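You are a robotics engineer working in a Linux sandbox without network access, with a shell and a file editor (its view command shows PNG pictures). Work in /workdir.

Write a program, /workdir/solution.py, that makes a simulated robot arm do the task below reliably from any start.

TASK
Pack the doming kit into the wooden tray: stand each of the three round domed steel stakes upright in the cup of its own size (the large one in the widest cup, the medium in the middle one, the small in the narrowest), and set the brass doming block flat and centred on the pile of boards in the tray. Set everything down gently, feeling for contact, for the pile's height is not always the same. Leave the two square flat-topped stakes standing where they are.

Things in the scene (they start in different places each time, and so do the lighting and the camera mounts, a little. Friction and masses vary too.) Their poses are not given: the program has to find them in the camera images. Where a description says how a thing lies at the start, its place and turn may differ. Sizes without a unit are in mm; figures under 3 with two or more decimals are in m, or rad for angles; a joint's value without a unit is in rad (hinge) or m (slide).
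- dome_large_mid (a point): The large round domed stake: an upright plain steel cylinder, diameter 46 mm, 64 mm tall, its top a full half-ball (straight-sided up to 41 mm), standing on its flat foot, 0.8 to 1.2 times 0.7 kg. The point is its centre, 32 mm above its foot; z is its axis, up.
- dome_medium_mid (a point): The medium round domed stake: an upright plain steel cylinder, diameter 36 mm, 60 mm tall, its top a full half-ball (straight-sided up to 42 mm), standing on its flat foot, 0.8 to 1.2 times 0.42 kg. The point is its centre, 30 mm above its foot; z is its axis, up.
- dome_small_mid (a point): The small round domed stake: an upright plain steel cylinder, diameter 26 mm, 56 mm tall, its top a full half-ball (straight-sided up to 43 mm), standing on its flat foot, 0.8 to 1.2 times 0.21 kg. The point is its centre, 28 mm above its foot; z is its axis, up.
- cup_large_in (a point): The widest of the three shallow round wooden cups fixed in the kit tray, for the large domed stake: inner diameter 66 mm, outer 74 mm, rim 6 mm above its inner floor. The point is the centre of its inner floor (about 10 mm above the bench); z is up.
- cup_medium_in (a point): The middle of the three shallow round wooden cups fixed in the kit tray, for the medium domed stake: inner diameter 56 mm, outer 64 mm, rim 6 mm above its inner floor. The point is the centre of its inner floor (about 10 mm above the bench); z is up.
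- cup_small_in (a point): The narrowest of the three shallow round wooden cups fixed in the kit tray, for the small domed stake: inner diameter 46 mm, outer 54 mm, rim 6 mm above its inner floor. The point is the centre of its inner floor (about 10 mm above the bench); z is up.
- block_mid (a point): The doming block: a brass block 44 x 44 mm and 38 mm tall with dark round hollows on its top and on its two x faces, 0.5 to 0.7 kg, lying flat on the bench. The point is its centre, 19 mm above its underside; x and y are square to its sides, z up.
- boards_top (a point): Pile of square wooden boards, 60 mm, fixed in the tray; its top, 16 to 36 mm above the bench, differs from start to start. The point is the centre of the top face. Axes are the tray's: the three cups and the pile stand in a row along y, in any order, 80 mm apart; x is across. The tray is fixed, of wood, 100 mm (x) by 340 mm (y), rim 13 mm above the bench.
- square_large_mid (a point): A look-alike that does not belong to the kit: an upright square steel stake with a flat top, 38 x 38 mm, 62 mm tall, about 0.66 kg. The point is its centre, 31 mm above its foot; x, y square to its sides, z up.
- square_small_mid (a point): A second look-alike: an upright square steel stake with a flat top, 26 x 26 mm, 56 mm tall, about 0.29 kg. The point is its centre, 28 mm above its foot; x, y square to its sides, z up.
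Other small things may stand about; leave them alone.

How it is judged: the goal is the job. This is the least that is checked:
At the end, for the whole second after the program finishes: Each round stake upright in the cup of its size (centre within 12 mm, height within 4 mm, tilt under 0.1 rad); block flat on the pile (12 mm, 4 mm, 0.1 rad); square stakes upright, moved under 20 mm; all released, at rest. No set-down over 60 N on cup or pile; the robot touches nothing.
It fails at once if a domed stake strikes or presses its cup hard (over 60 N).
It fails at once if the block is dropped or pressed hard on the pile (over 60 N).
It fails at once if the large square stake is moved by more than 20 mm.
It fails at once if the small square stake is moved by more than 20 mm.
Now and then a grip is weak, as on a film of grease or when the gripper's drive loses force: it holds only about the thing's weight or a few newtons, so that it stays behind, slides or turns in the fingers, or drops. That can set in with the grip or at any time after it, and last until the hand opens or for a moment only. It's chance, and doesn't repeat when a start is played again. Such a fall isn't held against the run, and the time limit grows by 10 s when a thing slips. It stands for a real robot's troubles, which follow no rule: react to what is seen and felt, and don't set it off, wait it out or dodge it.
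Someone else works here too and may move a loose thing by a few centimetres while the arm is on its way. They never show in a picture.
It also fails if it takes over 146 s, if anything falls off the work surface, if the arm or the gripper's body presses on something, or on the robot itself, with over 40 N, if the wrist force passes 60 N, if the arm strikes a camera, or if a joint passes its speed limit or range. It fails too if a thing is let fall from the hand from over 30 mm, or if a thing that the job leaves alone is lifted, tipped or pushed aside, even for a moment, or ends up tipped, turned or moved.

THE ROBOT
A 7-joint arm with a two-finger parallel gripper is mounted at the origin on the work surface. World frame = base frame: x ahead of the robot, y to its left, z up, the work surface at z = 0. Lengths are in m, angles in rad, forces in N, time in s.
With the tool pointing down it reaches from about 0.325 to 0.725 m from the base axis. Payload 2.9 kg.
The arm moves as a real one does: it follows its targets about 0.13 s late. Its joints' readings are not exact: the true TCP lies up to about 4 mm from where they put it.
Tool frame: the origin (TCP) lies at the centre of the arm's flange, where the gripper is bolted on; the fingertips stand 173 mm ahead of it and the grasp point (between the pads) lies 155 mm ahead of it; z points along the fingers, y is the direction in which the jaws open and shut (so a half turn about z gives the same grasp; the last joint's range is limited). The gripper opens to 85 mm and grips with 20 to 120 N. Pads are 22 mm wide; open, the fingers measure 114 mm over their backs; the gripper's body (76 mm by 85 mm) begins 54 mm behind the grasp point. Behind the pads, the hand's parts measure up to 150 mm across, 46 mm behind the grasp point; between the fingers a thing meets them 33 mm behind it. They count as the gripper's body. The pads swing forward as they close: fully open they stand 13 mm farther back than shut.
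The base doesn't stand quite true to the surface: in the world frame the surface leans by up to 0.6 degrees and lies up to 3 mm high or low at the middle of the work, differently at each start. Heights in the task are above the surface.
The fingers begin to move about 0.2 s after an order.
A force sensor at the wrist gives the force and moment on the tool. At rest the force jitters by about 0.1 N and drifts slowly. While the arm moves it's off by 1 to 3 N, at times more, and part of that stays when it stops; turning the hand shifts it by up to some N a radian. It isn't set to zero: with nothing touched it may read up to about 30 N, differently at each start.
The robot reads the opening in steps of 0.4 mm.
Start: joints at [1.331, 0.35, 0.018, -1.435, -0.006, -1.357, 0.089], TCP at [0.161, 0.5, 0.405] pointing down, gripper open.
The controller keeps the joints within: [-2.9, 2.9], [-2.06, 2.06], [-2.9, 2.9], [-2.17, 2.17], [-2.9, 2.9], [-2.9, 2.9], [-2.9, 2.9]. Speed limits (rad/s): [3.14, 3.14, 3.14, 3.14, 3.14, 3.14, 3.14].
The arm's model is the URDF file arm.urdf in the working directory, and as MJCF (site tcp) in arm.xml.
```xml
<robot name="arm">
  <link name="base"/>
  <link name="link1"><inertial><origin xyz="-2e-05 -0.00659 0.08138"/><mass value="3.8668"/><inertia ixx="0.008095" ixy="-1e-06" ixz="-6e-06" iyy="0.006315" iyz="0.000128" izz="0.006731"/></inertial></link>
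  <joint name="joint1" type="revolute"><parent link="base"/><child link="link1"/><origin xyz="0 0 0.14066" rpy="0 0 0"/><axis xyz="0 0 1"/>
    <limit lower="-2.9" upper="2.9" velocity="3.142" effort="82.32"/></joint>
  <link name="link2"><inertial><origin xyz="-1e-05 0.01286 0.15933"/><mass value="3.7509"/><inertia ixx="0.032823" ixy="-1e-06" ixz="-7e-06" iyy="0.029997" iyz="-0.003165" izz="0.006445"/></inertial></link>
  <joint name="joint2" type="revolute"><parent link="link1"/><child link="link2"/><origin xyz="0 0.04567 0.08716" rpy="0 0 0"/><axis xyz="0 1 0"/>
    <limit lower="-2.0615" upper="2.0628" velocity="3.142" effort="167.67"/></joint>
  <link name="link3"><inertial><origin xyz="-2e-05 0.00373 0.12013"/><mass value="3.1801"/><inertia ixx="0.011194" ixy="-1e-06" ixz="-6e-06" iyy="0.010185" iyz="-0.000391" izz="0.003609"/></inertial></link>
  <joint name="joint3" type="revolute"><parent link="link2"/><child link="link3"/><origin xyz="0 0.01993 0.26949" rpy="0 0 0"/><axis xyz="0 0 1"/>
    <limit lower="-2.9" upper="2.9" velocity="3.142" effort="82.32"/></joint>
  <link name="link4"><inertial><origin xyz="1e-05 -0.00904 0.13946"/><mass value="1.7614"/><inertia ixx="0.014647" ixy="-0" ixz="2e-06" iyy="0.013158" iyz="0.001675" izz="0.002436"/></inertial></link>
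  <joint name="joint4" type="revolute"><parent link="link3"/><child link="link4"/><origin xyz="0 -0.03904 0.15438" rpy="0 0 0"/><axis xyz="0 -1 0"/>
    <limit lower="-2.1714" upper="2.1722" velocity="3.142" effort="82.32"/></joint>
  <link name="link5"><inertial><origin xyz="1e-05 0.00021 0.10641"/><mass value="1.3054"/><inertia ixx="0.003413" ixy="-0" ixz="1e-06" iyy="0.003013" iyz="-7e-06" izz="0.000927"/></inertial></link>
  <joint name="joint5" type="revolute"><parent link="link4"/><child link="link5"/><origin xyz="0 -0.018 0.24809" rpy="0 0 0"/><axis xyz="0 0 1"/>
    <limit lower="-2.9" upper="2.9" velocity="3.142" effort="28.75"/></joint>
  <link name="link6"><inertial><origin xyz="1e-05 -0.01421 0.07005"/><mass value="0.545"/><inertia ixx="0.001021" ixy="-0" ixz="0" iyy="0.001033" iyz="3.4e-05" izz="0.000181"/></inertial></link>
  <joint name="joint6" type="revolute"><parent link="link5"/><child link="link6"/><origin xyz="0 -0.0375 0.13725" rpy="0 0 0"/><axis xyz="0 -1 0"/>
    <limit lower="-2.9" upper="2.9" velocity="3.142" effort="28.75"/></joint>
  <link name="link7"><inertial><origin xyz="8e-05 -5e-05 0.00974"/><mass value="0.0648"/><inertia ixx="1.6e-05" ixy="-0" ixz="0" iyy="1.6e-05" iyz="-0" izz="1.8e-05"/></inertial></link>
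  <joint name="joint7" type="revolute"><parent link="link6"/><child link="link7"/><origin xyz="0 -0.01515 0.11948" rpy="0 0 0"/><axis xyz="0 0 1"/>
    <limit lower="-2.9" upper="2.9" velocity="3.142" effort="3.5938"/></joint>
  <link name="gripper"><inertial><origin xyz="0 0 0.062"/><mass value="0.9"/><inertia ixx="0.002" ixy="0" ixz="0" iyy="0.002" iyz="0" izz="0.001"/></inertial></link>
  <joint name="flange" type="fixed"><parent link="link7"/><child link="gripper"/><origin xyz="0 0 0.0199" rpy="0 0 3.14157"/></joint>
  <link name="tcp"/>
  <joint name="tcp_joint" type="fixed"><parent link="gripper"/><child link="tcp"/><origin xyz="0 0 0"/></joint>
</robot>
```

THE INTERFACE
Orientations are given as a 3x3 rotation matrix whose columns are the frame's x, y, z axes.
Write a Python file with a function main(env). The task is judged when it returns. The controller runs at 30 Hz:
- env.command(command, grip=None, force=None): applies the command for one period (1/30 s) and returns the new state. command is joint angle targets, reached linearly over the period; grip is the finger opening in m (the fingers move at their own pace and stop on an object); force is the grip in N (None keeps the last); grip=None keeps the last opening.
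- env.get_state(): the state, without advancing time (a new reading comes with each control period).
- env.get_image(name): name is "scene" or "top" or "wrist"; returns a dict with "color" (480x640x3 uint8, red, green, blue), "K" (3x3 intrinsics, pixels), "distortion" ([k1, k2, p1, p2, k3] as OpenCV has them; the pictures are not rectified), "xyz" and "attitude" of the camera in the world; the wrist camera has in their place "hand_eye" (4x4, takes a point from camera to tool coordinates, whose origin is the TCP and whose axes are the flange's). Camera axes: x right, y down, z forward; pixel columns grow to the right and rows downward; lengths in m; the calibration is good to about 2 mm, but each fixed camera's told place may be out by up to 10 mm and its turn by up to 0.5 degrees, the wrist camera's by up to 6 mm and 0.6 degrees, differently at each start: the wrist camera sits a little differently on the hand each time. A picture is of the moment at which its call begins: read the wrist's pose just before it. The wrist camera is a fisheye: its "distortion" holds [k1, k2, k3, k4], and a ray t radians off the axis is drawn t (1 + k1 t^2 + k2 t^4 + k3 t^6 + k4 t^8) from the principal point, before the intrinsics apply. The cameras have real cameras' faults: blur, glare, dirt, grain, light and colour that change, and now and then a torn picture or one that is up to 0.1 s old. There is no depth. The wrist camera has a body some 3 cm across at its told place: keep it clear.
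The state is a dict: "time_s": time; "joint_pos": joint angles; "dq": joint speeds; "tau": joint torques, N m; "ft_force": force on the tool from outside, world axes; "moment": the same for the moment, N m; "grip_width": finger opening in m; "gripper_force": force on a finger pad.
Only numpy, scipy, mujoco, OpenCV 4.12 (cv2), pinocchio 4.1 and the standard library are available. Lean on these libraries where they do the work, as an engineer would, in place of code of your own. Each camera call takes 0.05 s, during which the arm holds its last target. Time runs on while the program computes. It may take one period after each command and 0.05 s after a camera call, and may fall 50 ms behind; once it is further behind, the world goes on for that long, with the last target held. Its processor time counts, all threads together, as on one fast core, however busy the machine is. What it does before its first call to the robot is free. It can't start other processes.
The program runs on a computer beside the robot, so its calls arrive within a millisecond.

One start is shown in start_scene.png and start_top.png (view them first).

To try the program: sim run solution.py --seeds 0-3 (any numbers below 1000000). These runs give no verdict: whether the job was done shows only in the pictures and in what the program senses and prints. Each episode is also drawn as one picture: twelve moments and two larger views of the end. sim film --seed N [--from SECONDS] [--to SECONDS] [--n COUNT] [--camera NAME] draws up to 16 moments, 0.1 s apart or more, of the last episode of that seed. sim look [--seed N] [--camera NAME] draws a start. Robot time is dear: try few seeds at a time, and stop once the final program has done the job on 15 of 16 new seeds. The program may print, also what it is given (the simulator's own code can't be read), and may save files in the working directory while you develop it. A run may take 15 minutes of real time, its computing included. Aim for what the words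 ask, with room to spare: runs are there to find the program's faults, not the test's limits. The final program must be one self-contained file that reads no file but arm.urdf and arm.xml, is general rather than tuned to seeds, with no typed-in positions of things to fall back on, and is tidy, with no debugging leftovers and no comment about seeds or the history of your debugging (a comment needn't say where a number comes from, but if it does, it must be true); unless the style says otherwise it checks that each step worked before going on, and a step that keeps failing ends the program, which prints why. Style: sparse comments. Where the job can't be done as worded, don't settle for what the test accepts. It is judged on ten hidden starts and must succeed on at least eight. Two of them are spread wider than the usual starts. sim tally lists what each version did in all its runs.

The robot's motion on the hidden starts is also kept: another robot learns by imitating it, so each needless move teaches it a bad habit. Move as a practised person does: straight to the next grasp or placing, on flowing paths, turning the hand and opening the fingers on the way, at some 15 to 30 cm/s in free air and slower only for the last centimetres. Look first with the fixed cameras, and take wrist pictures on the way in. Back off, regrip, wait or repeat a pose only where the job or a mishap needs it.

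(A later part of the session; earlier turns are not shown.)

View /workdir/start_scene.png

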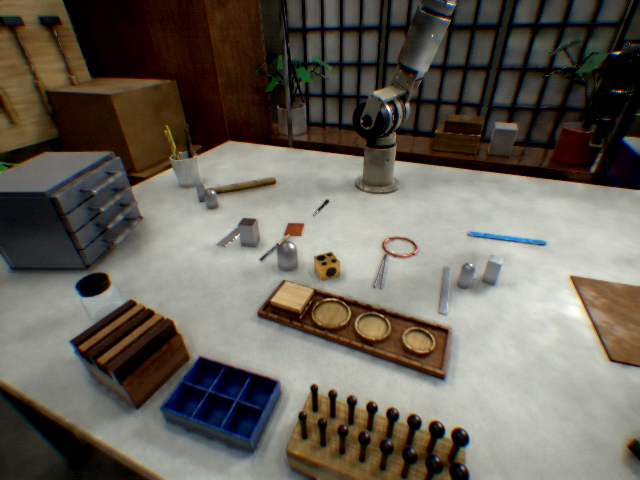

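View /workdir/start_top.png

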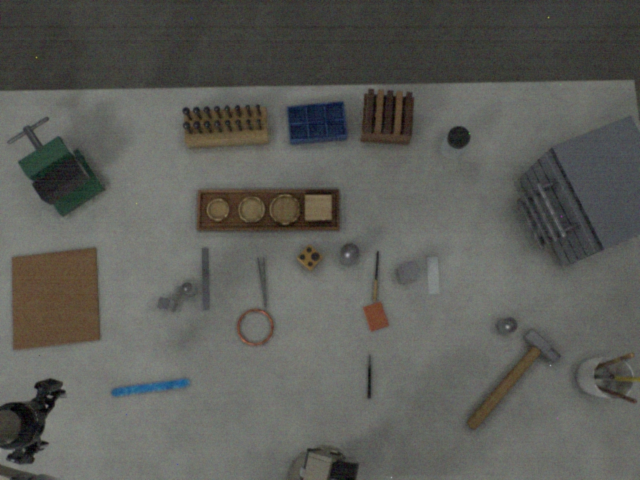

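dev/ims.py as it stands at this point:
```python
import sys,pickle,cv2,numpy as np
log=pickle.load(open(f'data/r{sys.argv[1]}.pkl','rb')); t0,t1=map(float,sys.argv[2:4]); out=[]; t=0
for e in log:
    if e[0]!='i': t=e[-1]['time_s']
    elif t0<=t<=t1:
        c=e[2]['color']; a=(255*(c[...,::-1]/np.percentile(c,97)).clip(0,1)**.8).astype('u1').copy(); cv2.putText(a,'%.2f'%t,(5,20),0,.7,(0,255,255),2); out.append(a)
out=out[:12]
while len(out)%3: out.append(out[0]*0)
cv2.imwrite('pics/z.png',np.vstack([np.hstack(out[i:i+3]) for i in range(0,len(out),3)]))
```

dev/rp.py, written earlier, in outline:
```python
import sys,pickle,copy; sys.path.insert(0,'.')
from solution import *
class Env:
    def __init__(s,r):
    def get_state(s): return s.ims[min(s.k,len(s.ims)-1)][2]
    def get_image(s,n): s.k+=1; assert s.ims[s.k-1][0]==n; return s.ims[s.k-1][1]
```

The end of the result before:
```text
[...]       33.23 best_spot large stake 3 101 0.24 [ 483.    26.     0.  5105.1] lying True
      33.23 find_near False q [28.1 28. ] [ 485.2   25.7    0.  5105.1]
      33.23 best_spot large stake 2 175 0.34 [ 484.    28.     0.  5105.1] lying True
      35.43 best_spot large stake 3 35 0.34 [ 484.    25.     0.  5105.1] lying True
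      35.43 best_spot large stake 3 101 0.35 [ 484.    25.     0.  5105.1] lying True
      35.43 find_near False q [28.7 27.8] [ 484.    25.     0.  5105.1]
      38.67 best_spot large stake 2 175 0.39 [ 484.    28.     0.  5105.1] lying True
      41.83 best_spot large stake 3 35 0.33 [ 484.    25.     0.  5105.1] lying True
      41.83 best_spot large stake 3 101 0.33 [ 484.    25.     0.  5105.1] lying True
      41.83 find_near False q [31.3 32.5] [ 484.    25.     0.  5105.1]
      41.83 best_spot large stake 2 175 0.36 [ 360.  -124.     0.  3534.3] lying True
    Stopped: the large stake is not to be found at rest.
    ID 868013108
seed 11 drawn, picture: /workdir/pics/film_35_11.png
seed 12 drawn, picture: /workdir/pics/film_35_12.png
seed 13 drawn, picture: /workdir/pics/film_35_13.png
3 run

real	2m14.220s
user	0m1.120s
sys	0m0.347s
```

```bash
cd /workdir; python dev/ims.py 11 4.4 7; cp pics/z.png pics/a.png; python dev/ims.py 12 15.5 20; cp pics/z.png pics/b.png; python dev/ims.py 13 28.5 36;  cp pics/z.png pics/c.png
```

View /workdir/pics/a.png

View /workdir/pics/b.png

View /workdir/pics/c.png

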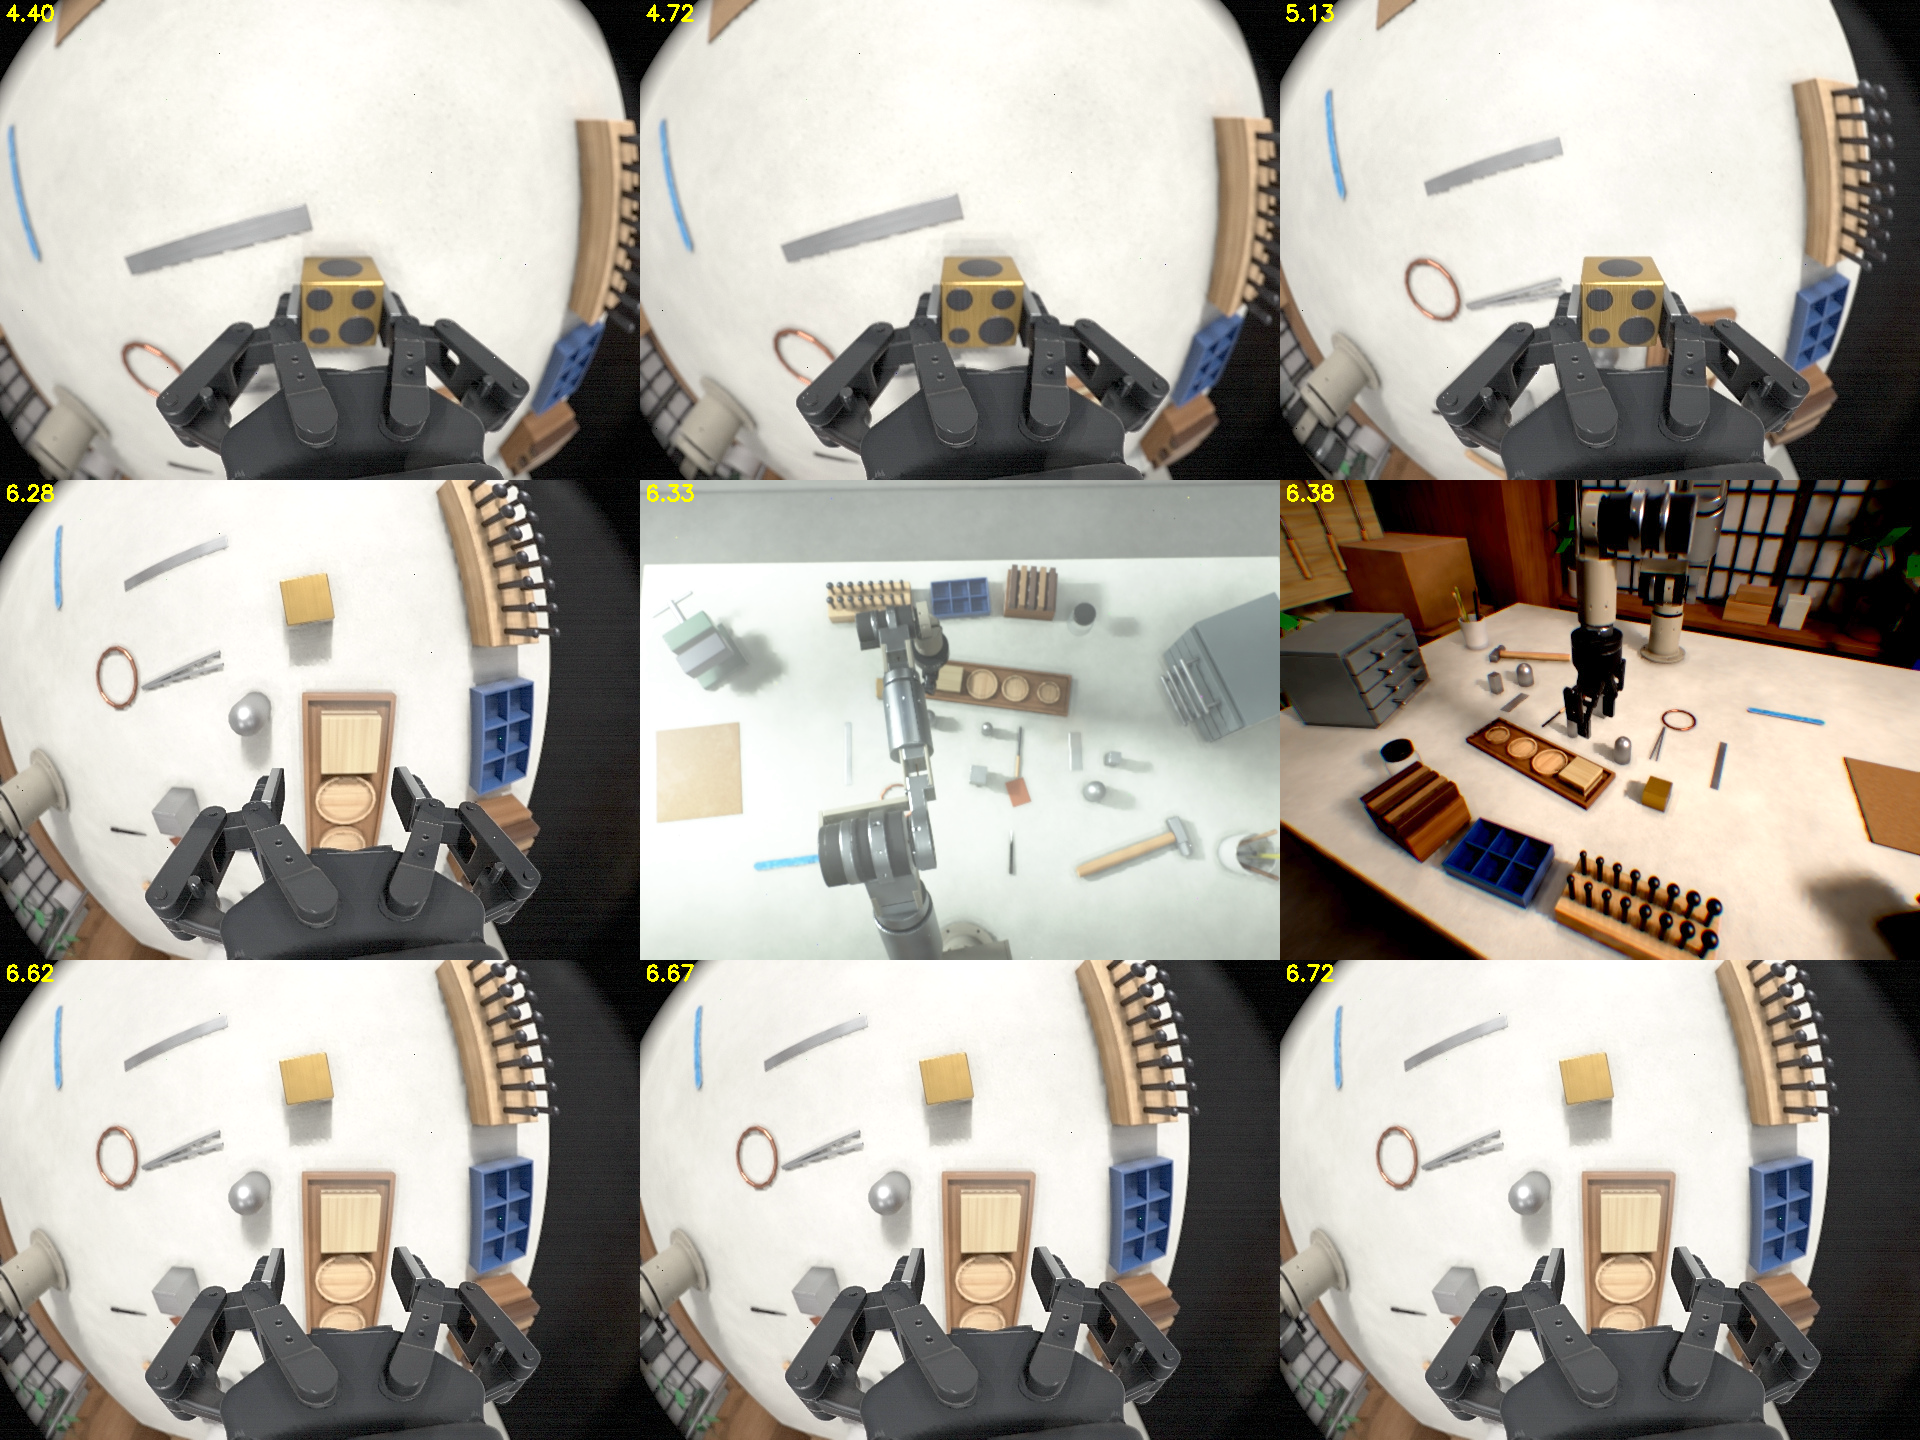

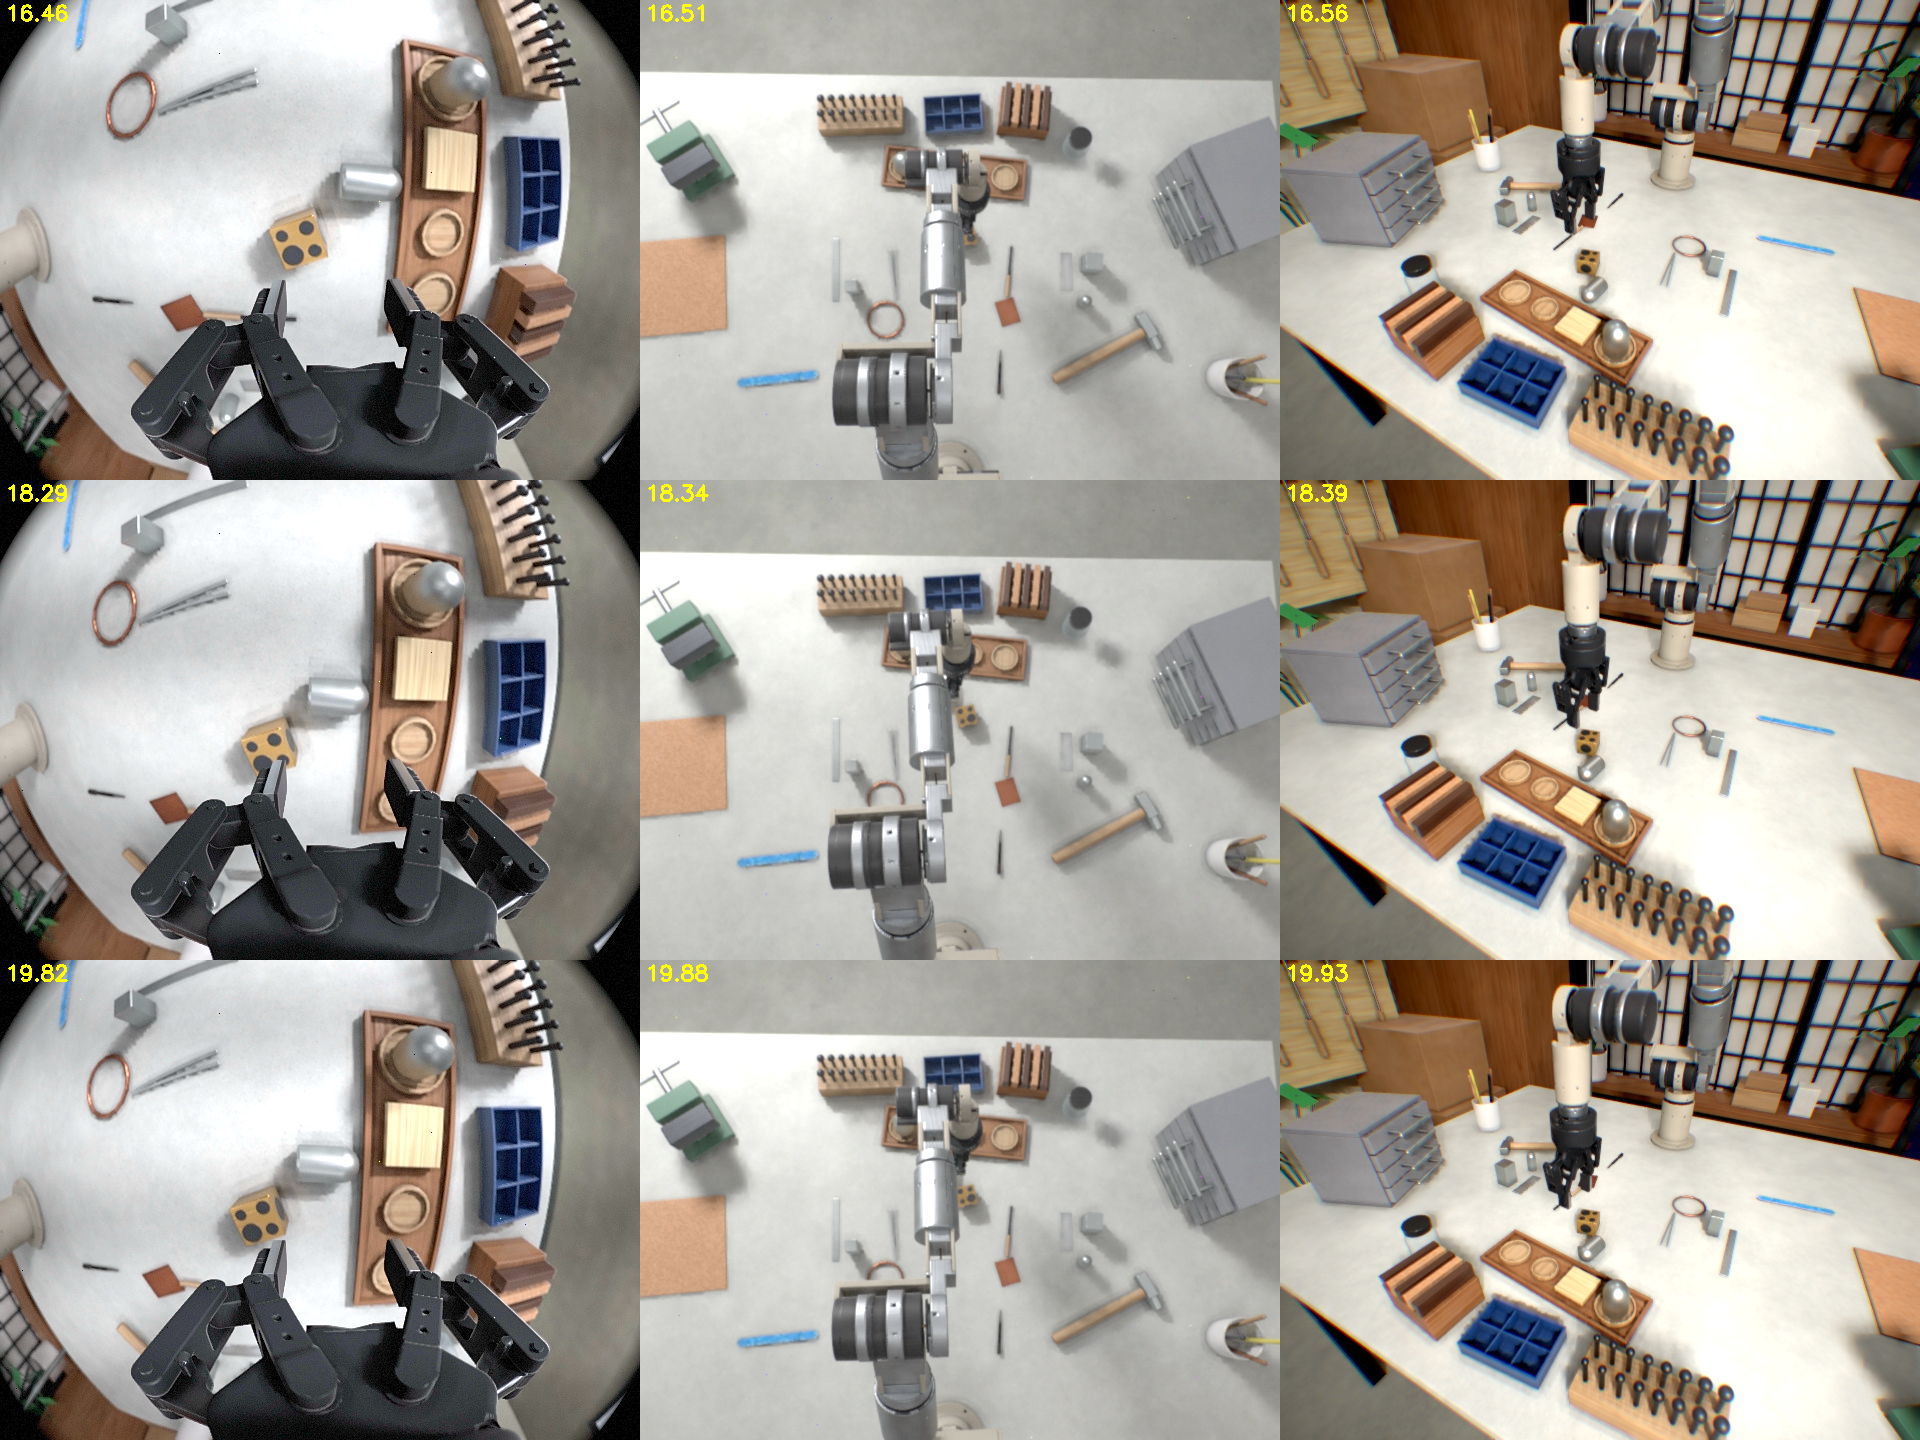

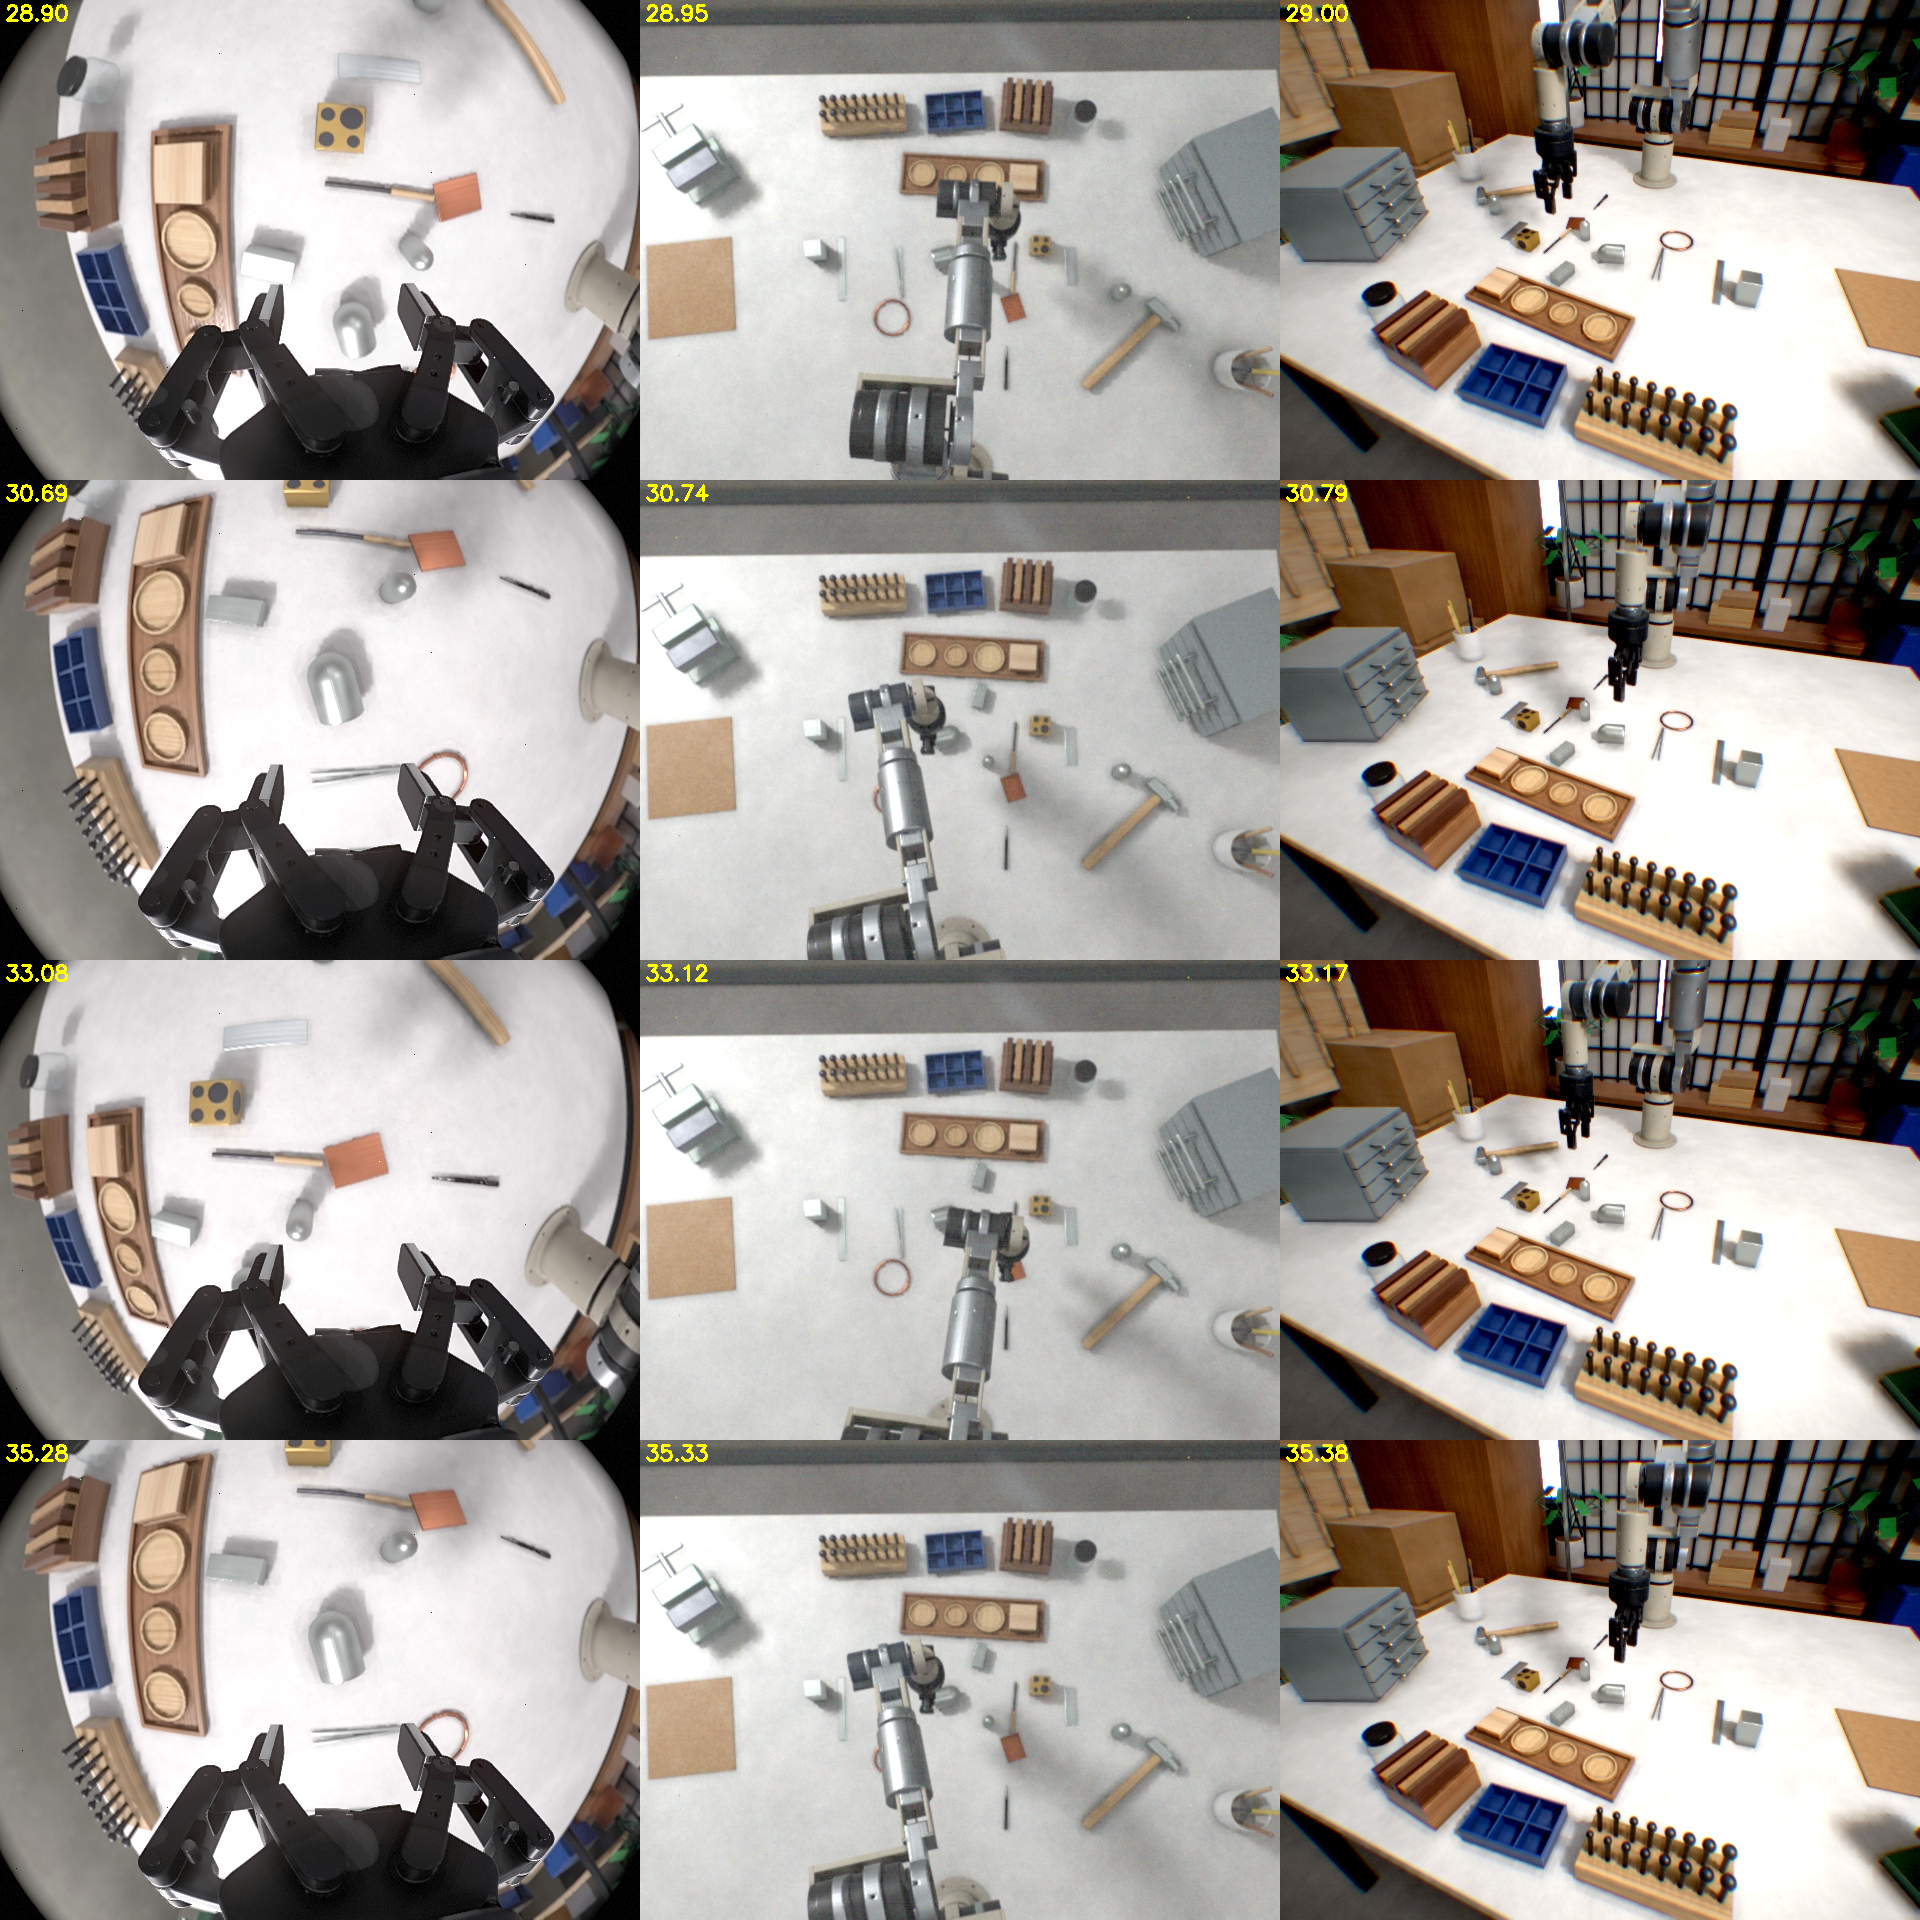

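```bash
cd /workdir; cat > dev/ly.py <<'E'
import sys; sys.path.insert(0,'dev')
from rp import *
np.set_printoptions(precision=2)
def triples(r,t0,t1):
    env=Env(r); p=Packer(env); p.survey(); w=p.world; buf=[]
    for v,st in views(env,p.arm):
        if v.name=='wrist':
            w.mask(v)
            if st['gripper_force']<20: w.loosen(22,.002); w.track_tray(v)
        buf.append(v)
        if v.name=='scene' and t0<st['time_s']<t1: yield p,w,buf[-3:],st
if __name__=='__main__':
  out=[]
  for r,k,t0,t1,c in ((12,1,16,21,(.6,.02)),(13,0,7,11,(.47,.03)),(13,0,19,21,(.526,-.07)),(13,0,28,31,(.485,.025))):
    for p,w,vs,st in triples(r,t0,t1):
        t=w.kit[k]; cells=np.array(c)+square(.06,.003); o='%d %.1f'%(r,st['time_s'])
        for v in vs:
            w.aim(v); sc,y=w.score_map([v],t,cells,np.ones(cells.shape[:2],bool),True); xy=cells.reshape(-1,2)[sc.argmax()]
            o+=' | %s %.2f %s %.2f ch%d'%(v.name,sc.max(),(xy*1000).round(),y.flat[sc.argmax()],w.changed(vs[1:],xy[None,None])[0,0])
            if v.name!='top':
                Z=3 if v.tool else 5; a=cv2.resize((255*(v.color[...,::-1]/np.percentile(v.color,97)).clip(0,1)).astype('u1'),None,fx=Z,fy=Z,interpolation=2)
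                uv=v.trace(w.part(v,t,np.r_[xy,0,y.flat[sc.argmax()]],True))[1]
                for u in uv: cv2.circle(a,tuple(np.int32((u+.5)*Z)),1,(0,0,255),-1)
                m=np.int32(uv.mean(0)*Z); out.append(a[m[1]-150:m[1]+150,m[0]-150:m[0]+150])
        print(o)
  out+= [out[0]*0]*(-len(out)%6)
  cv2.imwrite('pics/z.png',np.vstack([np.hstack(out[i:i+6]) for i in range(0,len(out),6)]))
E
OMP_NUM_THREADS=1 python dev/ly.py
```

View /workdir/pics/z.png

```text
12 16.6 | wrist 0.32 [588.   5.] 0.00 ch1 | top 0.34 [624.  32.] 1.57 ch1 | scene 0.40 [603.  26.] 2.75 ch1
12 18.4 | wrist 0.28 [585.   2.] 0.00 ch1 | top 0.28 [540.  23.] 0.00 ch0 | scene 0.39 [603.  20.] 2.75 ch1
12 19.9 | wrist 0.32 [588.   2.] 0.00 ch1 | top 0.28 [642. -16.] 3.14 ch0 | scene 0.39 [603.  20.] 2.75 ch1
13 7.9 | wrist 0.46 [461.  27.] 1.18 ch1 | top 0.36 [473.  30.] 1.18 ch1 | scene 0.48 [470.  27.] 1.18 ch1
13 10.0 | wrist 0.39 [467.  30.] 1.18 ch1 | top 0.37 [485.  87.] 0.00 ch1 | scene 0.48 [470.  27.] 1.18 ch1
13 10.5 | wrist 0.39 [467.  30.] 1.18 ch1 | top 0.34 [485.  84.] 0.00 ch1 | scene 0.48 [470.  27.] 1.18 ch1
13 19.7 | wrist 0.38 [526. -67.] 1.57 ch1 | top 0.33 [541. -13.] 3.14 ch0 | scene 0.43 [526. -70.] 1.57 ch1
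13 20.4 | wrist 0.38 [526. -67.] 1.57 ch1 | top 0.36 [556. -13.] 4.71 ch0 | scene 0.42 [526. -70.] 1.57 ch1
13 29.0 | wrist 0.35 [479.  37.] 1.96 ch1 | top 0.36 [533. -26.] 1.57 ch0 | scene 0.53 [485.  25.] 5.11 ch1
13 30.8 | wrist 0.35 [485.  25.] 5.11 ch1 | top 0.34 [467.  13.] 2.36 ch1 | scene 0.53 [485.  25.] 5.11 ch1
```

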